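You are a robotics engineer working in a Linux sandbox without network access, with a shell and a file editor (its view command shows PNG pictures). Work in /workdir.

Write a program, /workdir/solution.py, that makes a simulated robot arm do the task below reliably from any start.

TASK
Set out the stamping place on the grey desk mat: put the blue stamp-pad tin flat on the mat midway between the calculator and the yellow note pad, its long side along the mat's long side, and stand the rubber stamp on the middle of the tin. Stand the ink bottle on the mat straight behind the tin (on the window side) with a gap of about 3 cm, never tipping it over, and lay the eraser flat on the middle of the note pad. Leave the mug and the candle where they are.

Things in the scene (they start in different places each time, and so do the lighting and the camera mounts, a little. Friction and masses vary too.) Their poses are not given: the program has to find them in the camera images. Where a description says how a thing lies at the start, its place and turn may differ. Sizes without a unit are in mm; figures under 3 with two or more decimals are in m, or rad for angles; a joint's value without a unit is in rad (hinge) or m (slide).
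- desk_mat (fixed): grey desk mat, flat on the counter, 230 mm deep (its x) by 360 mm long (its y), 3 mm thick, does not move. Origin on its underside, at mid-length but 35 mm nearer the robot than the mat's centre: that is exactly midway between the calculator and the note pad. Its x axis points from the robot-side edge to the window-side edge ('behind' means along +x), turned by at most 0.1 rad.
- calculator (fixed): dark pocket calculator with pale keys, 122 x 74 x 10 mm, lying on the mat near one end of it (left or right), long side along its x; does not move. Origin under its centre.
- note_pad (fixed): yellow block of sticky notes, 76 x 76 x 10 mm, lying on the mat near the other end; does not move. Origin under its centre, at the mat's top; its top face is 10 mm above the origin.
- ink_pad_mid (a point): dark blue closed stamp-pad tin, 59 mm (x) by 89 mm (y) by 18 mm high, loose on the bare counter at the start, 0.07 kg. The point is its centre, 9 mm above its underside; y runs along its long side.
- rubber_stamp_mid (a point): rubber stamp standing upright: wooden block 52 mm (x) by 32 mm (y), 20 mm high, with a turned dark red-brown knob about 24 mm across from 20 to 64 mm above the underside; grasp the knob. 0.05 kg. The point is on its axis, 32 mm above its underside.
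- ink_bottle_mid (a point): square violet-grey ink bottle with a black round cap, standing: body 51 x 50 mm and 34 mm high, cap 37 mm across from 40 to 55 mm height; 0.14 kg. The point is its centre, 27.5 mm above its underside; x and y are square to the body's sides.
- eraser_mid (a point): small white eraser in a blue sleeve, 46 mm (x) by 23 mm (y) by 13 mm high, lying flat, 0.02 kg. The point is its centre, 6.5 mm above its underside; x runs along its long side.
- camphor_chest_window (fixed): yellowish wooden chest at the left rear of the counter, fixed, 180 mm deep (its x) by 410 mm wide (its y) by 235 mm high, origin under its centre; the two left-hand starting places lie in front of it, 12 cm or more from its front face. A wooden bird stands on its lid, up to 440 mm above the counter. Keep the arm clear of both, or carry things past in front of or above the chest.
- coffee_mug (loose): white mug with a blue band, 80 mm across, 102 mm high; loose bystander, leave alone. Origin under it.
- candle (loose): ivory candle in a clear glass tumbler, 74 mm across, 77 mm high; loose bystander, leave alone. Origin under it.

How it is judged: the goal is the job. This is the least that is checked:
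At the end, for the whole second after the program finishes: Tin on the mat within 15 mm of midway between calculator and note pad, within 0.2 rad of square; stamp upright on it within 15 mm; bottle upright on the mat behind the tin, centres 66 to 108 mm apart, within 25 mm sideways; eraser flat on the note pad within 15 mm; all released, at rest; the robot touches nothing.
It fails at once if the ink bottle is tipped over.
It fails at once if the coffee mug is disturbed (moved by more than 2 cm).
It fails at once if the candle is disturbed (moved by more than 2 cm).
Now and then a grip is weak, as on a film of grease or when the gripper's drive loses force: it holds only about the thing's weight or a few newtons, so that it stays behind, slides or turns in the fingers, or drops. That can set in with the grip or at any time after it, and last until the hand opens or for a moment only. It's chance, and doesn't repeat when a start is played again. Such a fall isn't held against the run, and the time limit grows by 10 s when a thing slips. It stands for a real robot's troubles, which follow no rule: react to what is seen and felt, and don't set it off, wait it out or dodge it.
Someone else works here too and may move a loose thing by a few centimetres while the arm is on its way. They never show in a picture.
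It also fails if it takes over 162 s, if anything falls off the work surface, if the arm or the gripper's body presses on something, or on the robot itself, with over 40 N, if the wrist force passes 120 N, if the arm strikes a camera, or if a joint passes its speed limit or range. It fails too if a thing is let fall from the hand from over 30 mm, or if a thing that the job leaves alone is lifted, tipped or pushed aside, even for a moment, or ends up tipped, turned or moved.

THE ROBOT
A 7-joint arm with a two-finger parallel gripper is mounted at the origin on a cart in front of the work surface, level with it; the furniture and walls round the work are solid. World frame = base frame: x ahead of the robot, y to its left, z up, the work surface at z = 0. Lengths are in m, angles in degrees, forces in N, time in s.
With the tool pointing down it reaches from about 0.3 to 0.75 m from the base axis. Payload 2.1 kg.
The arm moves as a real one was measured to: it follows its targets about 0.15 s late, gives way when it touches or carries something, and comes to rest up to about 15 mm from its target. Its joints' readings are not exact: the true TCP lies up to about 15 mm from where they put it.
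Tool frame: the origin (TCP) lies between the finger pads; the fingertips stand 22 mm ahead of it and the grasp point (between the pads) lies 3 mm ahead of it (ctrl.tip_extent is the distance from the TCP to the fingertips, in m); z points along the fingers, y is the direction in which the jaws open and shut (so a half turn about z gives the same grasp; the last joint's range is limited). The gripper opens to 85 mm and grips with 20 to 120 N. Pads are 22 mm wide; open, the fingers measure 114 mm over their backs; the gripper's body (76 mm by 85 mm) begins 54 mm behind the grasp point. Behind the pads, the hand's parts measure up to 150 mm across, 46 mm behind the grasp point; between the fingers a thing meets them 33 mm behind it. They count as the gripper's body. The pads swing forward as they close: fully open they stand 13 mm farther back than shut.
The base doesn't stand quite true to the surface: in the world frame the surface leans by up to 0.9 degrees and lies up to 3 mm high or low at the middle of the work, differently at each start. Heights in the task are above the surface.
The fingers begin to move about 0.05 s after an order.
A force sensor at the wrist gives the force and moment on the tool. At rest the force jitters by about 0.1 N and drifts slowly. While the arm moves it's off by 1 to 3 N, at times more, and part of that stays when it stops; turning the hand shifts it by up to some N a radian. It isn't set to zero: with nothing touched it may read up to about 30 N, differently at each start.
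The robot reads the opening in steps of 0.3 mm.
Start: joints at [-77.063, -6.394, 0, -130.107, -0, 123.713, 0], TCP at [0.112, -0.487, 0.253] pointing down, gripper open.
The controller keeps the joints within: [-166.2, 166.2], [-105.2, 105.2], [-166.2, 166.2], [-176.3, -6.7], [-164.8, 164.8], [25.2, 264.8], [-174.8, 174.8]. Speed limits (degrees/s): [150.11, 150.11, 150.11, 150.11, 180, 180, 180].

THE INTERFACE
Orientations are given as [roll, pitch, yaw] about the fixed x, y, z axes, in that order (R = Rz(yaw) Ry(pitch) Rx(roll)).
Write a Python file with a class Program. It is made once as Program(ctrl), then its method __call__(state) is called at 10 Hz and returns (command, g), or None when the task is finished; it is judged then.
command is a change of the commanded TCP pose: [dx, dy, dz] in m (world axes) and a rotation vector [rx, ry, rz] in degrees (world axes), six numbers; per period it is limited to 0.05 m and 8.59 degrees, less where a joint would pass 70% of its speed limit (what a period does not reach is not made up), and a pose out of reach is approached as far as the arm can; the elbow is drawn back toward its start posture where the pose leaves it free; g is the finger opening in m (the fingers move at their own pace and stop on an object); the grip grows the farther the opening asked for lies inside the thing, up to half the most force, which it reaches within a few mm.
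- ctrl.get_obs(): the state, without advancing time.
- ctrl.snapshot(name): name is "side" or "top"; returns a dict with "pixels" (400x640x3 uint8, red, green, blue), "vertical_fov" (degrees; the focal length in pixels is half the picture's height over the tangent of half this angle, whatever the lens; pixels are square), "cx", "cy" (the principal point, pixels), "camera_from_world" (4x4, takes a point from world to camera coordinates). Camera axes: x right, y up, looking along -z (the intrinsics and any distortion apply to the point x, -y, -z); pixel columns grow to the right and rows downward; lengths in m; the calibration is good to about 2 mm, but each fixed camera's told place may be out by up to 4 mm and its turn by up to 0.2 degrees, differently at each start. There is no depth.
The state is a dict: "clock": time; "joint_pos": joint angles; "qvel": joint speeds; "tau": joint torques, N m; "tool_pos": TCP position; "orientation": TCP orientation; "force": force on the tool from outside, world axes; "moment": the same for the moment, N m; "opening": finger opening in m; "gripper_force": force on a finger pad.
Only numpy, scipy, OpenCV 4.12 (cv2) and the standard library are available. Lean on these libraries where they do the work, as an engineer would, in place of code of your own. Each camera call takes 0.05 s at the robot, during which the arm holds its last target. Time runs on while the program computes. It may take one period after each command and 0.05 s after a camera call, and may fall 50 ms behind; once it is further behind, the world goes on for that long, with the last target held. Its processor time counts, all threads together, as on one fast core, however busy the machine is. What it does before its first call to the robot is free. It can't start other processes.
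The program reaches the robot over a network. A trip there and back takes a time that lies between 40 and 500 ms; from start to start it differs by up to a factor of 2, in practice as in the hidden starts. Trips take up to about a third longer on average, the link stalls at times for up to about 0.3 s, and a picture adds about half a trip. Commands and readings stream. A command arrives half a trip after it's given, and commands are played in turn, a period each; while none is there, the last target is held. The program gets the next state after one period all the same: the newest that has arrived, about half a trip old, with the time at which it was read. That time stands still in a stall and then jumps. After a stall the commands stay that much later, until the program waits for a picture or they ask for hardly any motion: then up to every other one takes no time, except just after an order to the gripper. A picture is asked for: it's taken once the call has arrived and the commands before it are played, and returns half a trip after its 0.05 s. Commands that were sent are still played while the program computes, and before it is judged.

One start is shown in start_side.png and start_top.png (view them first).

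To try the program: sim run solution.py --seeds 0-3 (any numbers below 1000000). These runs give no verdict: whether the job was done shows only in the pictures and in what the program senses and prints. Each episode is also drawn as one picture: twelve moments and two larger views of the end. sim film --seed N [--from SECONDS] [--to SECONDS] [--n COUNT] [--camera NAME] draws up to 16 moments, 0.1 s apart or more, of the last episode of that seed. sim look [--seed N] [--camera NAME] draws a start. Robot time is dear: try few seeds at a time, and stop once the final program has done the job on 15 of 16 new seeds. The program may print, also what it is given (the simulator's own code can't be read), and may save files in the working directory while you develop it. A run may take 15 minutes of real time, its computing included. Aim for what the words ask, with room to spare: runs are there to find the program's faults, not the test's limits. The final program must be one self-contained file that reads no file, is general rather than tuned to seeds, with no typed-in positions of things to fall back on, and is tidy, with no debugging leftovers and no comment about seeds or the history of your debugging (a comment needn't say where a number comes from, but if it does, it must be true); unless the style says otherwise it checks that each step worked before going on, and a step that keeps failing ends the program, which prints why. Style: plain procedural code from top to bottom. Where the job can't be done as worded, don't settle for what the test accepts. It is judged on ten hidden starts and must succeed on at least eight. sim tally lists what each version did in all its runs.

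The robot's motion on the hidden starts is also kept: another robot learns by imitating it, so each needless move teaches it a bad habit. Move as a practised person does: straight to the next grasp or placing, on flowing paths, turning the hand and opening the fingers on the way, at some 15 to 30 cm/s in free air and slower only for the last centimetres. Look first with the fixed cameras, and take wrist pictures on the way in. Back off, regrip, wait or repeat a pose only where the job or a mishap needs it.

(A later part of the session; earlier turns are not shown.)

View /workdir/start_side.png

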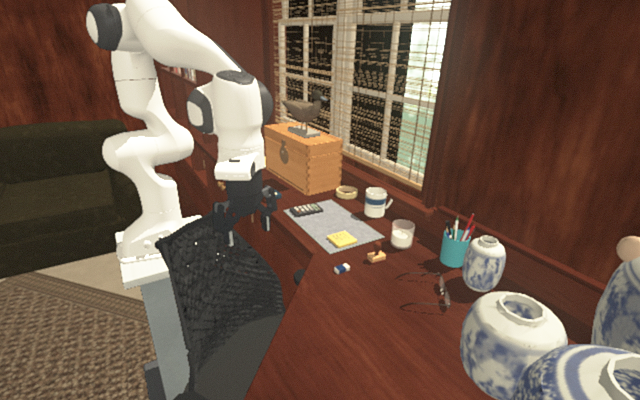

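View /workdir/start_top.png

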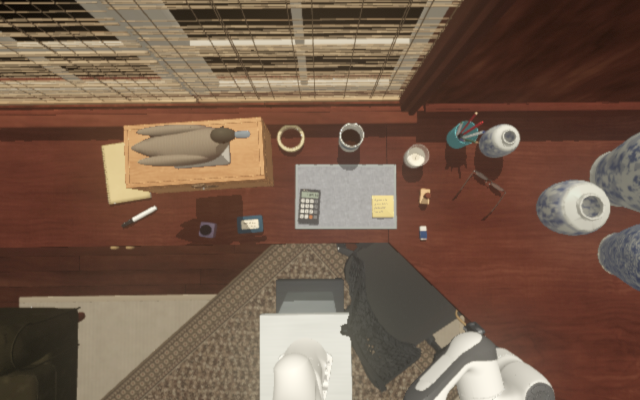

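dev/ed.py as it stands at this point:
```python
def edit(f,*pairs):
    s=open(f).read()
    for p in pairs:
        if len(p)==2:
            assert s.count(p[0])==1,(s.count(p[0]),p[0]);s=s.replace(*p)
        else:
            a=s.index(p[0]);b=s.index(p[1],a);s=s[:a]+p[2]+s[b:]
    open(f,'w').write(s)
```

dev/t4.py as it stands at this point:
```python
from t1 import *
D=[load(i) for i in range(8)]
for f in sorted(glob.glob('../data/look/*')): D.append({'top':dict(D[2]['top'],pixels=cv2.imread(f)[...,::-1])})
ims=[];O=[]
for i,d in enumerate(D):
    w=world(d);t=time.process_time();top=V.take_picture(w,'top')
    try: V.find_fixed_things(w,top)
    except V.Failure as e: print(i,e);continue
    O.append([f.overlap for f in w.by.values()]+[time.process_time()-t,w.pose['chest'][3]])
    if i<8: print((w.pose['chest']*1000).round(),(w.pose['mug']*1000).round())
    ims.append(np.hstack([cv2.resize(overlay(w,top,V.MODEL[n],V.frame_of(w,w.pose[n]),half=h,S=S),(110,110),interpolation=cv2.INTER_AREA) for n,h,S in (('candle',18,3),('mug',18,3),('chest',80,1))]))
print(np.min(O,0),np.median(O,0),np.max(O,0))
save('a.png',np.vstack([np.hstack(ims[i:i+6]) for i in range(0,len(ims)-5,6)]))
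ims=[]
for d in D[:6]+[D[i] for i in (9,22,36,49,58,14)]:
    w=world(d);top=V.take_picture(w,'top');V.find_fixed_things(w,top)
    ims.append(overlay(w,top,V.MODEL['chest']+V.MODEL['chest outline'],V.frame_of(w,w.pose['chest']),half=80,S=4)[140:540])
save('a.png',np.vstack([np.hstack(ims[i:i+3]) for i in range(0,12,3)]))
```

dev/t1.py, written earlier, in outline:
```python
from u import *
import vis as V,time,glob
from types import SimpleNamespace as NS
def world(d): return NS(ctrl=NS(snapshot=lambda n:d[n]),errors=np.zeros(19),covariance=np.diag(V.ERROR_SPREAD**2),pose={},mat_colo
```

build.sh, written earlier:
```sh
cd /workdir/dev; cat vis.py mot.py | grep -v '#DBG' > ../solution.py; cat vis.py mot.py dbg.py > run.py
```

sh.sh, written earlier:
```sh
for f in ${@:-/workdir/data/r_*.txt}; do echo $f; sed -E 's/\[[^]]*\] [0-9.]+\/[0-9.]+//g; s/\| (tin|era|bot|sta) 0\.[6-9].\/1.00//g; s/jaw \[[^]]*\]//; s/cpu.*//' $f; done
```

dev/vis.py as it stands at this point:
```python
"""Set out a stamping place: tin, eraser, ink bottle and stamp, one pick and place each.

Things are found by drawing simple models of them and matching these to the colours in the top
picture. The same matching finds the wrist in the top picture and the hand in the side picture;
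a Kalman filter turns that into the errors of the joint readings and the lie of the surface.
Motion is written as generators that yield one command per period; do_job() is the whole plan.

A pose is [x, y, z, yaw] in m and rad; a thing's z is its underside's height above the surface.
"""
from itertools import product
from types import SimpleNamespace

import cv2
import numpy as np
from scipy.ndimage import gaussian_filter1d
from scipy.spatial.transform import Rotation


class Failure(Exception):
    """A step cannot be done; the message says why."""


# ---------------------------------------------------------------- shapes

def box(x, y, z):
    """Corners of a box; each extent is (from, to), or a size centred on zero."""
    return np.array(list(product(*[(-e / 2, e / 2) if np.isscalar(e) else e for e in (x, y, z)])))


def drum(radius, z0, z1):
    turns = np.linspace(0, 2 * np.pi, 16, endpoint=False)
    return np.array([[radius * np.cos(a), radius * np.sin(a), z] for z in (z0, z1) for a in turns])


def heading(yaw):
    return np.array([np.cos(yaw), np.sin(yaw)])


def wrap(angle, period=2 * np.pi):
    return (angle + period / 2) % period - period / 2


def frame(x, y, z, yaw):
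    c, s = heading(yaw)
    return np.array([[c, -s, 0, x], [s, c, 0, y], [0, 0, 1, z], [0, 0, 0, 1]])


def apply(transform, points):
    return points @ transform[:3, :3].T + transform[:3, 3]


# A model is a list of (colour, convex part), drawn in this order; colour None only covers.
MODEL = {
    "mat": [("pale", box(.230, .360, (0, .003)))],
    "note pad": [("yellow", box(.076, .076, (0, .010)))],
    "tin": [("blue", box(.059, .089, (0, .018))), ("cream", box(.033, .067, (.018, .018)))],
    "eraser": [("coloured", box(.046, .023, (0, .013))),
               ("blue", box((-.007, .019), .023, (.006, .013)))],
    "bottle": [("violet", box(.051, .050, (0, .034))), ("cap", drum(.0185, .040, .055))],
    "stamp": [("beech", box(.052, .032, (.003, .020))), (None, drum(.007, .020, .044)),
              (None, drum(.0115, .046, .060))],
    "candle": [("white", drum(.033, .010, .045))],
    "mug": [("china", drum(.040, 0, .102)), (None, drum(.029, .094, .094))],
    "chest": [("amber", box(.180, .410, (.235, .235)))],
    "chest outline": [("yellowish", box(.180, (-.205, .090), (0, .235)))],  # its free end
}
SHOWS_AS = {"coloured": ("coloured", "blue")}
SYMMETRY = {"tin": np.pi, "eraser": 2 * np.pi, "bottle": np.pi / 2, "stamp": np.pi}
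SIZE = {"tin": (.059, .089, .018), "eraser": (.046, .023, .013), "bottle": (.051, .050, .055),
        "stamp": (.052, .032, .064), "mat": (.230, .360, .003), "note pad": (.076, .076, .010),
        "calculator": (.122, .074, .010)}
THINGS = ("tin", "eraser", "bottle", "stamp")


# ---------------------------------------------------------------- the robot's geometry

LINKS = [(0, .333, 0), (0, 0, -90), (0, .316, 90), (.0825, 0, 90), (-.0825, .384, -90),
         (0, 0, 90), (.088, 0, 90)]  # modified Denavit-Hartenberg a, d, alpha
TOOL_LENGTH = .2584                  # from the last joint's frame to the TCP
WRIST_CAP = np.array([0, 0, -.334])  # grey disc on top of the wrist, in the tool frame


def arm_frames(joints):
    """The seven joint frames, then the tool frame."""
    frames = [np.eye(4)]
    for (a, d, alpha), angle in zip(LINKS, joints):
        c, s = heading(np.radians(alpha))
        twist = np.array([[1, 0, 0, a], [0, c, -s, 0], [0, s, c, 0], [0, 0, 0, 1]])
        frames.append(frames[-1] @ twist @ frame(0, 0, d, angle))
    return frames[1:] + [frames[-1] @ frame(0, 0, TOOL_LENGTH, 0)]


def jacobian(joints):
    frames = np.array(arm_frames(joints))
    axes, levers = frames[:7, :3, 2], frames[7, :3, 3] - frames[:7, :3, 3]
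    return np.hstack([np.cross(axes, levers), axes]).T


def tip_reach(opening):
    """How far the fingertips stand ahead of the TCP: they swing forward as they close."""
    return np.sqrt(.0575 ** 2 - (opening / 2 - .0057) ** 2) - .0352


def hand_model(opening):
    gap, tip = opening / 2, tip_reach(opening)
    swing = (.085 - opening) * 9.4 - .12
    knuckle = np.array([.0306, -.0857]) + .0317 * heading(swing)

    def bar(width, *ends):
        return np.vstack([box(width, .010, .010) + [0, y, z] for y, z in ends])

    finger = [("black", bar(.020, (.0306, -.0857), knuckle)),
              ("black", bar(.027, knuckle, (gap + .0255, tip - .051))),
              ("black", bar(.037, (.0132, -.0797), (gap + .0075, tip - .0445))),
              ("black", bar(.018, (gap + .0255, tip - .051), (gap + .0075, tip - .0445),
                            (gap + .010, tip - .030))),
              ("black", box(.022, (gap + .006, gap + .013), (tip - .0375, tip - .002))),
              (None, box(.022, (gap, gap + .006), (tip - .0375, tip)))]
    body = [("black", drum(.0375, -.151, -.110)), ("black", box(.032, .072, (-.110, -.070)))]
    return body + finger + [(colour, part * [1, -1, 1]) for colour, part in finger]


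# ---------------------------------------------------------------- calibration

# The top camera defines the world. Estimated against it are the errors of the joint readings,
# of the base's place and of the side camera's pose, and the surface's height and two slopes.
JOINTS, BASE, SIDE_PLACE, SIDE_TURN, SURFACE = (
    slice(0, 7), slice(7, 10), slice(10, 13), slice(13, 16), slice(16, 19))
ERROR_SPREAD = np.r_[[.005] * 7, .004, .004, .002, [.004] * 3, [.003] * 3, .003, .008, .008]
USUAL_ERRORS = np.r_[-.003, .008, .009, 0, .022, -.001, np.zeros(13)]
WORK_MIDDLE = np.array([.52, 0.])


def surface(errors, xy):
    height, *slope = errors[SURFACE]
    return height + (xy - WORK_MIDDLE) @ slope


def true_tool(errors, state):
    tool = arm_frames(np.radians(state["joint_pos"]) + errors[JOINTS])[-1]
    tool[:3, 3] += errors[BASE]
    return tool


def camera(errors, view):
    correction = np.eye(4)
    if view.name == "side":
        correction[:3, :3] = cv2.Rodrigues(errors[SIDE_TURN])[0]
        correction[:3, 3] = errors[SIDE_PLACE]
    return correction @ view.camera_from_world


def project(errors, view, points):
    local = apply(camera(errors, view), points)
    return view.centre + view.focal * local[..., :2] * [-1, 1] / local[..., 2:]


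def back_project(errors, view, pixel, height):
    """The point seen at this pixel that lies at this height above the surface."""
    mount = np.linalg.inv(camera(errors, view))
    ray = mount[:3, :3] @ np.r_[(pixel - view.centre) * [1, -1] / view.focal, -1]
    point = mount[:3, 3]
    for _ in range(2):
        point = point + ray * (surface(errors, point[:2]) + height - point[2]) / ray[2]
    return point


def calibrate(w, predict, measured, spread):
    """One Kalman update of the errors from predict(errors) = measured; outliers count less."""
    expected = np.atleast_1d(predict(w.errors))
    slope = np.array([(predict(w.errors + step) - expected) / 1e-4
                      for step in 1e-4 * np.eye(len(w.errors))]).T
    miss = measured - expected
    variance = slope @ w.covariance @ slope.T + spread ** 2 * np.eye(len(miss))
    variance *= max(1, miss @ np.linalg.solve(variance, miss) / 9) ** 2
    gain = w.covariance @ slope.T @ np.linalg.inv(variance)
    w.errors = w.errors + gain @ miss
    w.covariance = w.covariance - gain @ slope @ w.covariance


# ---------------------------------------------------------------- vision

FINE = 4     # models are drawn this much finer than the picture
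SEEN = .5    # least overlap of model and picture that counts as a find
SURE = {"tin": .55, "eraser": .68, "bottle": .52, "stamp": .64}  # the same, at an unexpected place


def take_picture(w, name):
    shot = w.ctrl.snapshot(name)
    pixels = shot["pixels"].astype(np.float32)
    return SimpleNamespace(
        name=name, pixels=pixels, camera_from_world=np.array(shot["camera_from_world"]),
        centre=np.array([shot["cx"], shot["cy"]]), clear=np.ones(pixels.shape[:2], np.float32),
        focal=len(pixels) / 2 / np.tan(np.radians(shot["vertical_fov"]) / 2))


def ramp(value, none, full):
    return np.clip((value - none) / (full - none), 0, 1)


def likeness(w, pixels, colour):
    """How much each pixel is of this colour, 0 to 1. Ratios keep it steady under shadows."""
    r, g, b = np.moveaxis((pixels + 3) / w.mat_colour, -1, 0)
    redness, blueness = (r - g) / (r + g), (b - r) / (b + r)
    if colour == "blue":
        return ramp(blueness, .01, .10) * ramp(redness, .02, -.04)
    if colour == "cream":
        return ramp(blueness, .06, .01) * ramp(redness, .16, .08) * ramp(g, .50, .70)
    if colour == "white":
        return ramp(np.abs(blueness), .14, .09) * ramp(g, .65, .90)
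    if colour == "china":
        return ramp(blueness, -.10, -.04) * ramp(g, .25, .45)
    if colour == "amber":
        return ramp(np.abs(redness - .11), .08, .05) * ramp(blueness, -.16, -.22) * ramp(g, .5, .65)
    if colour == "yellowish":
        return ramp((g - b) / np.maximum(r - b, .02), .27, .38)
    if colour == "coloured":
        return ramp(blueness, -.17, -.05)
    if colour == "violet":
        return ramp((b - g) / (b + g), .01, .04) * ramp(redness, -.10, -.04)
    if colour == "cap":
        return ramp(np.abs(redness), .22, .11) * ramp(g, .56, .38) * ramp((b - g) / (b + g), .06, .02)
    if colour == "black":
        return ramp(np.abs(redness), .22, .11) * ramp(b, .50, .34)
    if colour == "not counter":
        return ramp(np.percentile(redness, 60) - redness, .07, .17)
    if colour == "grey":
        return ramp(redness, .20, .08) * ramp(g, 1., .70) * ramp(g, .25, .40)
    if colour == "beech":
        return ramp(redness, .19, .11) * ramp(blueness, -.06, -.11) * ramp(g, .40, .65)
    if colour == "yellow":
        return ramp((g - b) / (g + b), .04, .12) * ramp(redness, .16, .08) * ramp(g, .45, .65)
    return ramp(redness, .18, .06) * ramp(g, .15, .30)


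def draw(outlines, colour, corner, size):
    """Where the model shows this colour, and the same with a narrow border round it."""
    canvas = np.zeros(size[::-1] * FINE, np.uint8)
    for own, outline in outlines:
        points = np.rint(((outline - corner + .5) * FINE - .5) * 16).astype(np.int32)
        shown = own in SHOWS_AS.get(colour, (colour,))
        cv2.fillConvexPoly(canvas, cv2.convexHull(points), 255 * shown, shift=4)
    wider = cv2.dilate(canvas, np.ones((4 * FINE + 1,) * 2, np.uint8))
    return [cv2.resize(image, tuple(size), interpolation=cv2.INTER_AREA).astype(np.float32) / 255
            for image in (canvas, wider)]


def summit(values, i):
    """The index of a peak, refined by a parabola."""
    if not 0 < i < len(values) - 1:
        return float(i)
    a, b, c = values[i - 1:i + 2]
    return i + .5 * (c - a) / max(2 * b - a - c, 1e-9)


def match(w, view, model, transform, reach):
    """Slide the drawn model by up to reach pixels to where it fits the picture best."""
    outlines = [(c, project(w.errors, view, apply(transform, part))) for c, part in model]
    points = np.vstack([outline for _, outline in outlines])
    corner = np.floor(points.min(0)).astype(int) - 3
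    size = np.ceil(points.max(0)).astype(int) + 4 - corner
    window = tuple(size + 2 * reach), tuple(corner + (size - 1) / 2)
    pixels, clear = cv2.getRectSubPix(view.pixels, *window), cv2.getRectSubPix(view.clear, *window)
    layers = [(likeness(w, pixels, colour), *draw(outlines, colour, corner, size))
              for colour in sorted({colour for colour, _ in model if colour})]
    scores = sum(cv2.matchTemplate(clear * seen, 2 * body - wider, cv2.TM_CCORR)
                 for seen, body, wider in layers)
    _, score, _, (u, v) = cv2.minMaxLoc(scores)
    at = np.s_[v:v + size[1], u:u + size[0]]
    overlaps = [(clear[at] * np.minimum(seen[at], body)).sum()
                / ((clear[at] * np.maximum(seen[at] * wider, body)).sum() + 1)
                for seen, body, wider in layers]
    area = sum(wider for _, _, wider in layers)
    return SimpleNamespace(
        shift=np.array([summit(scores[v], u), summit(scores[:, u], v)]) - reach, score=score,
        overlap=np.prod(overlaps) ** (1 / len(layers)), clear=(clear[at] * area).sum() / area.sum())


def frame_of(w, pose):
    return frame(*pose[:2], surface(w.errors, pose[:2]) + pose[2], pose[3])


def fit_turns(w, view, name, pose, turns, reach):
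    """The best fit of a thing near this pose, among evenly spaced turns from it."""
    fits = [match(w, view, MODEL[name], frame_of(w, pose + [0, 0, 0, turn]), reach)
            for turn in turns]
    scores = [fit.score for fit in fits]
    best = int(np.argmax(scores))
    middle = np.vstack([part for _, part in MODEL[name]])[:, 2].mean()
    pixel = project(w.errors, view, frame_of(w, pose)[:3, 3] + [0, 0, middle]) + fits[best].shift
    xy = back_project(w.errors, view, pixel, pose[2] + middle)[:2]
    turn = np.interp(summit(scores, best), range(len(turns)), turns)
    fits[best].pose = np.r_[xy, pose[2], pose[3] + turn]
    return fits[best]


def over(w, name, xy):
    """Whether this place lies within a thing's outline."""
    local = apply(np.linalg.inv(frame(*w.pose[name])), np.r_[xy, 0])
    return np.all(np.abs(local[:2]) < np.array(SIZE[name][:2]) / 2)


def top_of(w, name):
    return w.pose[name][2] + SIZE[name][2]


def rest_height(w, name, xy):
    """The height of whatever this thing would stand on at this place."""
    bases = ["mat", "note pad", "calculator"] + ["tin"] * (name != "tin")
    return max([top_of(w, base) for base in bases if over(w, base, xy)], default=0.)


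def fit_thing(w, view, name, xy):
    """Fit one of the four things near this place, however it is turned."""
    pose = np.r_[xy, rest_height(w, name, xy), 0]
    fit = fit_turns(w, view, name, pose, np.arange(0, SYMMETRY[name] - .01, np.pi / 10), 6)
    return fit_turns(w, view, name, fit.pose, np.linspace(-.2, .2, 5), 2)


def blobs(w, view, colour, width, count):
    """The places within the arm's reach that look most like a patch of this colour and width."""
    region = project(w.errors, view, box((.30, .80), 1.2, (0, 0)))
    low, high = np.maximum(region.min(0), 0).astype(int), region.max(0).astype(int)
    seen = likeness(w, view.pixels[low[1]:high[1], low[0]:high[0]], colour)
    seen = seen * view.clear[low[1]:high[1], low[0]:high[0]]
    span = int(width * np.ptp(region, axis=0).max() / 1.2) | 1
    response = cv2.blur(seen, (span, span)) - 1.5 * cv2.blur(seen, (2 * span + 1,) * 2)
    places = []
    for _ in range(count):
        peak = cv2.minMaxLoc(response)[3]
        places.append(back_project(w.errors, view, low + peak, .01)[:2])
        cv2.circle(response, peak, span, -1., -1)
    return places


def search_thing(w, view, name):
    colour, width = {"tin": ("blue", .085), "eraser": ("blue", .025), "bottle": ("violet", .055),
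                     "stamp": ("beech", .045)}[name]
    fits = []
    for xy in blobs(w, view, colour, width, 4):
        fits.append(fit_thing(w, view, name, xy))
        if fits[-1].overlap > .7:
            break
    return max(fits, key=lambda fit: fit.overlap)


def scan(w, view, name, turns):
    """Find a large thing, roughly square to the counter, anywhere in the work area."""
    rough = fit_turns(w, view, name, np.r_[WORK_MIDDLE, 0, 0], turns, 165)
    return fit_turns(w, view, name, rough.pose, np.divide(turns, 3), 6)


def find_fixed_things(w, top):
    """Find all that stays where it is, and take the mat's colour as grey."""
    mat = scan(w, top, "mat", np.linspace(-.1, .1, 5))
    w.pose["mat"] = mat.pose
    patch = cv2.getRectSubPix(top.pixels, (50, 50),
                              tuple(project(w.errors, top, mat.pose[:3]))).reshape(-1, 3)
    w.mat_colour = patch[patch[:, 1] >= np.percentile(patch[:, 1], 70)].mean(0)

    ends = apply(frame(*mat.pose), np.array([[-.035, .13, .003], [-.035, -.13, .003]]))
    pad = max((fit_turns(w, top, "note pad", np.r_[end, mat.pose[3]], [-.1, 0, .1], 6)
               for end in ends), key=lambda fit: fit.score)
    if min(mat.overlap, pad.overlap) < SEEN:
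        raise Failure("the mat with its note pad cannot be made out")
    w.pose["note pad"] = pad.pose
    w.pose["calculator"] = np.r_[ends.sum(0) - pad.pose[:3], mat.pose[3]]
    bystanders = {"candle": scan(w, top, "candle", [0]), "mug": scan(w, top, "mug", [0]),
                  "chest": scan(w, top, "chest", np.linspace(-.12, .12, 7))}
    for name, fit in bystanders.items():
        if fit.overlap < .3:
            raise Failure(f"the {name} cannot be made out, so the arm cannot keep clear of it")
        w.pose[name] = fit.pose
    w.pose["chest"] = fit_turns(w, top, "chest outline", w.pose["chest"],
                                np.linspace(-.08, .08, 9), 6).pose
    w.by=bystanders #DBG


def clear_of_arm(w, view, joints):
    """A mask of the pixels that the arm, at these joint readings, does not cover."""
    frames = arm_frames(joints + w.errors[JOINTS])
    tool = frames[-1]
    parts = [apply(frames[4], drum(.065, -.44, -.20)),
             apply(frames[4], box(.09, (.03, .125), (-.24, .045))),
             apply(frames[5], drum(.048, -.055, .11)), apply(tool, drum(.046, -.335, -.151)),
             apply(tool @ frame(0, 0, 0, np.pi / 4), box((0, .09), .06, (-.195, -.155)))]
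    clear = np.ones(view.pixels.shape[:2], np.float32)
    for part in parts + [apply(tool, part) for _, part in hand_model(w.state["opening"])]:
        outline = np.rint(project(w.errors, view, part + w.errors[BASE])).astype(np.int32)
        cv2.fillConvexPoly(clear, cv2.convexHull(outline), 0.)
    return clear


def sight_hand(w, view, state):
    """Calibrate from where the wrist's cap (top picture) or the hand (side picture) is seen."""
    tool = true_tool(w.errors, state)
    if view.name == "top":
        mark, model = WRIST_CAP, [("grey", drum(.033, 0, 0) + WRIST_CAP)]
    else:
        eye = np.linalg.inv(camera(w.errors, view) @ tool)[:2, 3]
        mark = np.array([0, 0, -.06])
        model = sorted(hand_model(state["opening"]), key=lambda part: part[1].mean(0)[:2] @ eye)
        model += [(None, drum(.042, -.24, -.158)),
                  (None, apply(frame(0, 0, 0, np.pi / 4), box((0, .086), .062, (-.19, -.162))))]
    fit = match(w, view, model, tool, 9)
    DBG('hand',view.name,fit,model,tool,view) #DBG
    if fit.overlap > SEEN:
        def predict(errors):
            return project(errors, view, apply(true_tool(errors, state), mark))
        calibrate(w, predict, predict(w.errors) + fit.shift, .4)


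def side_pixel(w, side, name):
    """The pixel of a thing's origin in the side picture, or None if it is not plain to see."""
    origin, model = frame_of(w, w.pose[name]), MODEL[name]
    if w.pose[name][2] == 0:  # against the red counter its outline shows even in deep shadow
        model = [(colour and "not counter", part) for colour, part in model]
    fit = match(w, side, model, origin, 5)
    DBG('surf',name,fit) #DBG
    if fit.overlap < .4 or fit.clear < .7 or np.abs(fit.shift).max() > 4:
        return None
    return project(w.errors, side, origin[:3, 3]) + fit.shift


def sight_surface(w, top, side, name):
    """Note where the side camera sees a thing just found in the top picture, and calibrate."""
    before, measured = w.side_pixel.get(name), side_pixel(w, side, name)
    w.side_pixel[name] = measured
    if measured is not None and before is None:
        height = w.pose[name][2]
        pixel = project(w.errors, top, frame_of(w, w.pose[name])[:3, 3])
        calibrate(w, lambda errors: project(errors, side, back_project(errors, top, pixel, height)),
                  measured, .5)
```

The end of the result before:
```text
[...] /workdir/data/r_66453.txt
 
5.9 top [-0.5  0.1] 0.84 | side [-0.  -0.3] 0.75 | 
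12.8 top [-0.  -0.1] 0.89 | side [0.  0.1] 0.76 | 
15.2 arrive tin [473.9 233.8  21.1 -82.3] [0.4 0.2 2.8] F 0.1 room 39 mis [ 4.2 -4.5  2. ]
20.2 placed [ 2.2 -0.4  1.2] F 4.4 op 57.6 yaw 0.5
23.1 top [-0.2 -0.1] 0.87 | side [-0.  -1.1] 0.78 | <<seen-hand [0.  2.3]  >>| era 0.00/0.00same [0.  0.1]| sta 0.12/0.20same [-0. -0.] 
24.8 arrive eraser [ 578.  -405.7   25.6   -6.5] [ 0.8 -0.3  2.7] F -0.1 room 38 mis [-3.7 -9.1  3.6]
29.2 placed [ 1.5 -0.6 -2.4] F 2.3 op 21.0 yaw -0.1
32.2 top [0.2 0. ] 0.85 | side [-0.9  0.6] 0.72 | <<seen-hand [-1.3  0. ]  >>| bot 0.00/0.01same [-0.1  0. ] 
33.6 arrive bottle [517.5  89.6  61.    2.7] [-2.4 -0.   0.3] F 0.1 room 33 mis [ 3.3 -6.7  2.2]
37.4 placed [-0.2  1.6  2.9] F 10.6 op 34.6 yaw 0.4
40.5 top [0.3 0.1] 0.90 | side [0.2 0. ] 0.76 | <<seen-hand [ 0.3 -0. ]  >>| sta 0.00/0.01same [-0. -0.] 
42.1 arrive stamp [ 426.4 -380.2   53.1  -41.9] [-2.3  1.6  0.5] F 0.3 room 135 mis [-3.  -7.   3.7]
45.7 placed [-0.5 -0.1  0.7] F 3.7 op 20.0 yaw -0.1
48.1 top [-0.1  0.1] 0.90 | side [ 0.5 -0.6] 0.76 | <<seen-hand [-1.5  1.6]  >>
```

```bash
cd /workdir/dev; cp ../data/r_*.pkl ../data/old; grep "^33.4" ../data/r_49443.txt; python3 - <<'E'
from ed import edit
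edit('vis.py',('box(.180, (-.205, .090)','box(.192, (-.208, .090)'),('SEEN = .5    #','SEEN = .45   #'),
('''    fits = [match(w, view, MODEL[name], frame_of(w, pose + [0, 0, 0, turn]), reach)
            for turn in turns]''','''    model = MODEL[name]
    if name == "stamp" and pose[2] > 0:  # its knob only shows away from the red counter
        model = [(colour or "red", part) for colour, part in model]
    fits = [match(w, view, model, frame_of(w, pose + [0, 0, 0, turn]), reach) for turn in turns]'''),
('for _, part in MODEL[name]])[:, 2]','for _, part in model])[:, 2]'),
('''    if colour == "grey":''','''    if colour == "red":
        return ramp(redness, .16, .24)
    if colour == "grey":'''))
E
sh build.sh; python3 t4.py; cat > inj.py <<'E'
_carry=carry;L.dropped=set()
def carry(w,grip):
    rng=np.random.default_rng(int(w.pose['mat'][0]*1e6)+len(L.dropped)*7)
    k=-9 if grip.name in L.dropped else int(rng.integers(1,20));L.dropped.add(grip.name)
    for i,(c,g) in enumerate(_carry(w,grip)):
        if i==k: print('inject',grip.name,k,round(w.state['clock'],1))
        yield c,(grip.width+.002 if k<=i<k+3 else g)
E
cat run.py inj.py > force.py; cd ..; rm data/r_*; sim run dev/force.py --seeds 15-18; sh dev/sh.sh | cut -c1-150
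```

```text
33.4 top [-0.2 -0. ] 0.90 | side [ 0.3 -0.3] 0.79 || tin 0.79/1.00[0.2 0.8] 0.23/1.0| era 0.72/1.00[-1.   0.1] 0.22/1.0| bot 0.70/1.00 <<seen-hand [0.5 2.6] jaw [0.1 1. ] >>[0.3 0.1] 0.55/1.0| sta 0.00/0.00[-0.3 -0.3] 0.22/1.0same None cpu 0.09
[684. 324.   0.  64.] [ 744. -179.    0.    0.]
[690. 320.   0.  56.] [ 763. -147.    0.    0.]
[682. 315.   0.  70.] [ 752. -119.    0.    0.]
[691. 320.   0.  54.] [ 741. -142.    0.    0.]
[687. 317.   0.  62.] [ 757. -140.    0.    0.]
[686. 319.   0.  60.] [ 762. -173.    0.    0.]
[683. 320.   0.  57.] [760. -94.   0.   0.]
[688. 321.   0.  51.] [ 747. -188.    0.    0.]
[0.81 0.56 0.44 0.1  0.01] [0.88 0.66 0.52 0.15 0.06] [0.91 0.73 0.58 0.18 0.12]
seed 15: ran (55.83 s, 0.99 s of it while the program computed)
  peaks (forces smoothed over 0.04 s; joint_speed as a share of its limit): {'wrist_N': 18.79, 'joint_speed': 0.35}
  printed:
    inject tin 1 10.0
    inject eraser 8 21.4
    The eraser slipped.
    The eraser was not felt to touch down.
    inject bottle 18 39.0
    The bottle slipped.
    inject stamp 1 46.5
    Stopped: not to be seen the right way up: stamp.
    33547 tin [ 2.  -2.2] eraser [ 3.6 -2.1] bottle [0.4 0.5] stamp [-0.5 -0.9] yaw -0.021
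seed 16: ran (66.83 s, 1.77 s of it while the program computed)
  peaks (forces smoothed over 0.04 s; joint_speed as a share of its limit): {'wrist_N': 12.67, 'joint_speed': 0.43}; upsets: ['ink_pad was moved 20 mm at 4.2 s']
  printed:
    inject tin 3 11.6
    inject eraser 12 21.3
    The eraser slipped.
    inject bottle 19 42.7
    inject stamp 4 51.9
    The stamp slipped.
    Stopped: not to be seen the right way up: eraser.
    40422 tin [0.9 1. ] eraser [ 0.9 -0.7] bottle [0.5 2.8] stamp [-3.8  0.9] yaw -0.017
seed 17: ran (53.35 s, 1.16 s of it while the program computed)
  peaks (forces smoothed over 0.04 s; joint_speed as a share of its limit): {'wrist_N': 12.17, 'joint_speed': 0.51}
  printed:
    inject tin 6 10.0
    The tin slipped.
    inject eraser 9 27.4
    The eraser slipped.
    inject bottle 11 35.9
    inject stamp 7 45.0
    The stamp slipped.
    Stopped: the stamp is nowhere to be seen the right way up.
    30269 tin [ 3.2 -3.2] eraser [-0.8 -0.4] bottle [-0.7  0. ] stamp [ -49.6 -291.5] yaw 0.009
seed 18: ran (57.9 s, 1.2 s of it while the program computed)
  peaks (forces smoothed over 0.04 s; joint_speed as a share of its limit): {'wrist_N': 11.4, 'joint_speed': 0.57}; upsets: ['ink_pad was moved 35 mm at 5.7 s']
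  printed:
    inject tin 6 11.4
    The tin slipped.
    inject eraser 16 28.7
    The eraser slipped.
    inject bottle 12 35.4
    The bottle slipped.
    inject stamp 8 50.7
    The stamp slipped.
    Stopped: the stamp is nowhere to be seen the right way up.
    26637 tin [3.8 1.3] eraser [2.7 6.8] bottle [0.8 0.8] stamp [-38.9 214.3] yaw 0.001
seed 15 drawn, picture: /workdir/pics/film_32_15.png
seed 16 drawn, picture: /workdir/pics/film_32_16.png
seed 17 drawn, picture: /workdir/pics/film_32_17.png
seed 18 drawn, picture: /workdir/pics/film_32_18.png
4 run
/workdir/data/r_26637.txt
 
6.8 top [-0.8 -0.3] 0.88 | side [-1.2  0.9] 0.78 | 
10.3 arrive tin [513.8 461.   21.1 178.2] [ 0.4 -0.9  2.2] F -0.1 room 22 mis [ 9.1 -6.9 10.9]
10.8 closed 57.3 66N [3.2 2.7 2.6]
12.0 placed [-16.6 603.   61.8] F 0.3 op 41.4 yaw 1.7
14.1 top [-0.5 -0.2] 0.86 | side [ 0.1 -0.2] 0.78 || tin 0.83/0.96 <<seen-hand [-0.4  4.9]  >> 
16.5 arrive tin [514.8 465.1  21.1 178.1] [ 0.2 -0.1  2.2] F -0.2 room 21 mis [ 7.9 -6.4 11.7]
17.0 closed 57.6 67N [0.6 0.5 1. ]
22.2 placed [ 1.6 -0.5  2.3] F 2.3 op 57.6 yaw 1.1
25.0 top [-0.4 -0.2] 0.88 | side [-0.  -1.2] 0.77 | <<seen-hand [2.2 1.9]  >>| era 0.00/0.00same [-0.2  0.2]| bot 0.51/0.29same [0. 0.] 
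26.6 arrive eraser [ 563.4 -424.9   23.3   -5.1] [ 0.3 -0.6  2.4] F 0.2 room 20 mis [ -3.7 -12.9   5.2]
27.1 closed 44.1 61N [ 1.7 -1.4  1.3]
29.3 placed [ 1.4 -3.  10.6] F 6.6 op 27.1 yaw -0.1
32.1 top [-0.2  0.3] 0.91 | side [0.1 0.1] 0.76 | <<seen-hand [1.  9.6]  >>| bot 0.00/0.00same [-0.1  0.1] 
33.7 arrive bottle [ 422.3 -470.5   32.   -17.8] [-1.7  1.1  1.9] F -0.4 room 134 mis [ -4.8 -11.6   4.8]
34.2 closed 48.8 65N [ 2.8 -1.3  2.4]
36.0 placed [ -80.6 -138.    47.9] F 1.1 op 32.2 yaw -1.3
38.2 top [ 0.1 -0.3] 0.90 | side [-0.1  0.3] 0.74 || bot 0.67/0.97 <<seen-hand [-20.1 -78.5]  >> 
40.9 arrive bottle [ 519.6 -365.1   32.   -19.1] [0.  0.1 2.2] F 0.3 room 19 mis [ -3.  -12.1   5.7]
41.4 closed 48.8 65N [ 1.  -1.   0.8]
44.7 placed [ 0.3 -0.4 -0. ] F 2.3 op 48.8 yaw -0.4
48.1 top [-0.3 -0. ] 0.87 | side [0.1 0.1] 0.75 | <<seen-hand [0.5 1.2]  >>| sta 0.00/0.23same [-0.2  0.1] 
49.4 arrive stamp [468.6 192.1  53.1  -1.4] [-2.7 -0.1  1.2] F 0.1 room 42 mis [ 4.1 -8.2  7.9]
49.8 closed 19.7 58N [-1.5 -0.5 -0.1]
51.3 placed [-38.9 214.3  27.9] F 1.5 op 4.1 yaw -11.0
53.3 top [ 0.6 -0. ] 0.85 | side [ 0.3 -0.5] 0.75 || sta 0.08/1.00 
54.6 top [ 0.3 -0.3] 0.85 | side [-0.1 -0.1] 0.76 || sta 0.08/1.00 
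56.4 top [ 0.6 -0.2] 0.75 | side [-0.3 -0. ] 0.78 || sta 0.09/1.00 
/workdir/data/r_30269.txt
 
6.3 top [-0.3  1.2] 0.82 | side [-0.9  0.7] 0.72 | 
8.9 arrive tin [477.9 403.5  21.1 -99.8] [0.7 0.3 2.2] F -0.1 room 22 mis [12.  -4.8 11.1]
9.4 closed 58.0 65N [1.7 1.4 1.7]
10.7 placed [-56.5 533.6  66.9] F 0.1 op 41.0 yaw 0.1
12.8 top [-0.7  0.1] 0.86 | side [-0.2 -0.1] 0.73 | <<seen-hand [-1.7 11.4]  >> 
15.0 arrive tin [ 481.   404.6   21.1 -100.8] [0.8 0.1 2.7] F 0.0 room 19 mis [11.5 -5.2 11.8]
15.6 closed 57.6 68N [1.4 0.7 1.5]
21.0 placed [ 2.8 -0.9 -2. ] F 3.3 op 57.6 yaw 0.5
24.4 top [1. 1.] 0.92 | side [ 0.2 -1.1] 0.74 | <<seen-hand [ 0.4 -2.3]  >>| era 0.00/0.00same [-0.4  0.3]| sta 0.78/0.37same [0. 0.] 
26.0 arrive eraser [ 546.1 -367.3   25.6    7.6] [ 1.1 -0.1  2.4] F 0.2 room 33 mis [  1.6 -10.2   2.5]
26.5 closed 20.7 58N [ 1.3 -0.8  0.5]
28.1 placed [-0.8 -0.4 11.3] F 0.3 op 4.1 yaw 0.3
31.6 top [0.2 0.1] 0.81 | side [-0.2  0.7] 0.72 || era 0.00/1.00 
34.3 arrive bottle [500.8 170.3  32.  -11.5] [ 1.  -0.2  1.5] F 0.1 room 19 mis [ 8.9 -6.   7.7]
34.8 closed 49.8 60N [1.8 0.  0.2]
38.5 placed [ 0.2 -0.2  0.2] F 3.5 op 49.8 yaw 0.5
42.3 top [-0.3  0.3] 0.90 | side [ 0.6 -0.9] 0.76 || era 0.00/1.00 <<seen-hand [-0.9  0.2]  >>| sta 0.00/0.10same [ 0. -0.] 
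43.8 arrive stamp [ 456.7 -524.8   53.1    0.5] [-1.8  2.3 -0.3] F 0.0 room 145 mis [-1.8 -9.7  1.7]
44.3 closed 19.7 59N [1.3 0.4 0.3]
45.7 placed [ -49.6 -291.5   31. ] F 0.1 op 4.1 yaw 7.8
48.0 top [ 0.2 -0. ] 0.92 | side [-0.3  0.1] 0.75 || era 0.00/1.00| sta 0.00/0.84 
49.5 top [0.1 0. ] 0.92 | side [-0.1 -0. ] 0.75 || era 0.00/1.00| sta 0.00/1.00 
51.8 top [-0.8 -0.2] 0.82 | side [0.2 0.1] 0.72 || era 0.00/1.00| sta 0.00/1.00 
/workdir/data/r_33547.txt
 
6.2 top [-1.1  0.6] 0.82 | side [ 0.1 -0.5] 0.76 | 
9.2 arrive tin [458.8 366.9  21.1 -84.2] [ 2.8  0.2 -0.9] F -0.1 room 47 mis [ 7.1 -6.2  5.5]
9.9 closed 58.0 65N [ 1.6  3.1 -0.6]
15.1 placed [ 4.1 -0.2 -0.4] F 2.9 op 59.0 yaw 0.5
18.4 top [ 0.1 -0. ] 0.85 | side [-0.6 -0. ] 0.75 | <<seen-hand [-1.4 -1.9]  >>| era 0.00/0.14same [-0.   0.1]| sta 0.78/0.77same [-0.  0.] 
20.1 arrive eraser [ 489.3 -340.6   25.6 -143. ] [ 1.  -0.3  2.8] F -0.1 room 102 mis [-0.3 -9.3  1. ]
20.6 closed 20.3 59N [ 0.9 -1.1  0.2]
22.1 placed [  3.4 -11.5  23. ] F 0.3 op 4.1 yaw -6.5
24.2 top [0.  0.1] 0.76 | side [ 0.  -0.4] 0.75 | <<seen-hand [  19.  -105.4]  >> 
27.2 arrive eraser [ 523.  -349.6   25.6 -139.4] [0.2 0.4 2. ] F 0.4 room 78 mis [-0.4 -9.8  0.2]
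27.7 closed 20.7 59N [1.1 0.2 0.1]
30.9 placed [ 1.4 -1.9 -4.7] F 1.9 op 23.1 yaw 0.1
34.8 top [-0.3  0. ] 0.84 | side [0.4 0.1] 0.72 | <<seen-hand [ 2.2 -0.1]  >>| bot 0.00/0.06same [-0.2  0.1] 
36.6 arrive bottle [456.5 179.4  32.  -39.2] [-0.9  0.1  1.7] F 0.1 room 73 mis [ 5.4 -6.1  2.8]
37.2 closed 48.8 64N [3.6 0.4 0.7]
40.5 placed [ 3.3 -1.5 27.3] F 4.2 op 34.6 yaw 0.5
44.4 top [-0.1  0.1] 0.88 | side [-0.1 -0.6] 0.76 | <<seen-hand [-3.8  1.9]  >>| sta 0.00/0.01same [ 0.  -0.1] 
45.9 arrive stamp [ 439.8 -504.7   53.1   -8.1] [-1.7  2.3  0. ] F 0.5 room 198 mis [-3.2 -9.8 -1.4]
46.4 closed 20.0 59N [ 1.4 -0.1  0.6]
50.2 placed [-1.3 -0.9  2.9] F 4.3 op 19.7 yaw -0.6
52.6 top [0.4 0.1] 0.78 | side [-0.   0.5] 0.73 || sta 0.30/1.00 
54.4 top [0.4 0.1] 0.72 | side [-0.1  0.5] 0.74 || sta 0.33/1.00 
/workdir/data/r_40422.txt
 
5.9 top [0.3 1.1] 0.87 | side [0.3 1. ] 0.70 || tin 0.81/0.27same None 
7.9 top [-0.2  0.2] 0.86 | side [-0.2  0.6] 0.73 | 
10.8 arrive tin [508.3 163.8  21.1 -98.4] [ 0.8 -0.1  2.8] F 0.7 room 13 mis [ 7.8 -3.4  9. ]
11.2 closed 57.6 66N [2.  0.1 1.8]
14.8 placed [ 0.1 -0.   2.1] F 3.5 op 57.3 yaw 0.6
18.0 top [ 1.1 -0.1] 0.87 | side [ 0.5 -0.8] 0.78 | <<seen-hand [ 2.1 23.1]  >>| era 0.00/0.00same [0.1 0.2]| sta 0.00/0.69same [-0.1 -0.1] 
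19.6 arrive eraser [ 543.1 -438.7   25.6  -41.3] [-2.3  1.3  0.8] F -0.1 room 53 mis [-0.9 -5.5 11.8]
20.1 closed 20.3 59N [ 0.7 -0.6  1.8]
22.0 placed [  10.1 -338.2   72.9] F 0.2 op 4.1 yaw -2.9
24.7 top [0.5 0.1] 0.89 | side [-0.   0.2] 0.75 || era 0.00/0.87| sta 0.02/0.52same [-0.1 -0. ] 
26.2 top [ 0.3 -0. ] 0.89 | side [ 0.  -0.1] 0.74 | <<seen-hand [ -21.3 -153.4]  >>| sta 0.71/0.76same [-0.1 -0. ] 
28.9 arrive eraser [ 534.6 -450.1   25.6  -33.5] [-1.2  0.7  1.3] F 0.1 room 52 mis [-0.9 -4.3 11.4]
29.4 closed 20.7 59N [ 1.9 -3.1  1. ]
34.4 placed [ 0.9 -0.7 -1.4] F 7.5 op 20.7 yaw 0.2
38.4 top [0.6 0.1] 0.87 | side [-0.3 -0.1] 0.76 || era 0.08/1.00| bot 0.00/0.06same [-0.   0.3] 
40.1 arrive bottle [457.  459.9  32.   30.9] [-1.4 -1.9  0.8] F -0.0 room 21 mis [ 9.7 -1.1  6. ]
40.8 closed 49.5 60N [1.3 1.7 1.8]
45.7 placed [1.  1.1 0.3] F 4.2 op 49.5 yaw 0.8
49.2 top [-0.3 -0.1] 0.90 | side [-0.3 -0.4] 0.76 || era 0.08/1.00 <<seen-hand [-0.8  1.5]  >>| sta 0.00/0.00same [-0.1  0. ] 
51.0 arrive stamp [ 497.  -340.    53.1   -8.7] [-0.5  1.2  0.4] F 0.2 room 149 mis [ 0.4 -3.9 10.4]
51.5 closed 19.7 59N [ 1.7 -0.3 -0.1]
52.6 placed [ -33.9 -223.3   23.8] F -0.2 op 4.1 yaw -5.3
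54.7 top [ 0.1 -0.1] 0.91 | side [ 0.4 -0.8] 0.76 || era 0.08/1.00 <<seen-hand [-11.4 -29.2]  >> 
56.9 arrive stamp [ 498.4 -340.4   53.1    7.2] [-1.4  0.4  0.9] F -0.5 room 139 mis [-0.3 -4.   9.4]
57.5 closed 20.0 59N [ 1.2 -0.8  0.6]
60.9 placed [-1.4  0.1 -0.2] F 3.8 op 20.0 yaw -0.3
63.4 top [-0.3  0.1] 0.87 | side [-0.2  0.3] 0.74 || era 0.08/1.00 <<seen-hand [-3.   0.6]  >> 
65.3 top [-0.1 -0.1] 0.87 | side [-0.1  0.4] 0.75 || era 0.08/1.00
```

```bash
cd /workdir/dev; mkdir -p ../data/inj; cp ../data/r_*.pkl ../data/inj; cat > t12.py <<'E'
from t1 import *
rows=[]
for id,k in ((26637,'stamp'),(30269,'stamp'),(30269,'eraser'),(33547,'stamp'),(40422,'eraser')):
  log,shots,ev,home=pickle.load(open('../data/inj/r_%s.pkl'%id,'rb'));r=[]
  w0=world({'top':shots[0][1]});V.find_fixed_things(w0,V.take_picture(w0,'top'))
  for n,d,st,pose,err in shots[-2:]:
    w=world({n:d});w.errors=err;v=V.take_picture(w,n);r.append(overlay(w,v,[(0,V.box(0,0,0))],V.frame_of(w,pose[k]),half=21,S=9))
    if n=='top' and pose[k][2]>0: u,vv=V.project(err,v,pose[k][:3]).round().astype(int);print(w0.mat_colour,'\n',v.pixels[vv,u-8:u+9].T.astype(int))
  rows.append(np.vstack(r))
save('b.png',np.hstack(rows))
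E
python3 t12.py
```

View /workdir/pics/b.png

```text
[184.04 178.73 167.02] 
 [[241 242 242 237 241 242 241 235 240 228 235 243 244 244 244 244 244]
 [224 225 224 219 224 225 223 218 223 212 218 226 226 226 226 226 226]
 [152 152 151 149 150 151 151 148 150 147 149 152 152 152 152 151 151]]
[211.62 204.82 197.01] 
 [[234 224 239 237 209 195 148 128 148 151 160 165 161 195 239 243 236]
 [238 212 212 210 177 161 117  90  96  97 102 104 117 181 230 235 229]
 [216 181 163 157 131 119  88  72  76  77  80  81  89 136 179 184 179]]
[201.36 201.98 192.28] 
 [[246 247 248 241 203 245 249 249 249 246 223 220 245 249 249 249 249]
 [243 245 245 238 199 250 252 252 252 249 227 212 244 248 248 248 248]
 [168 169 169 165 164 240 237 236 237 230 209 155 168 171 171 171 171]]
```

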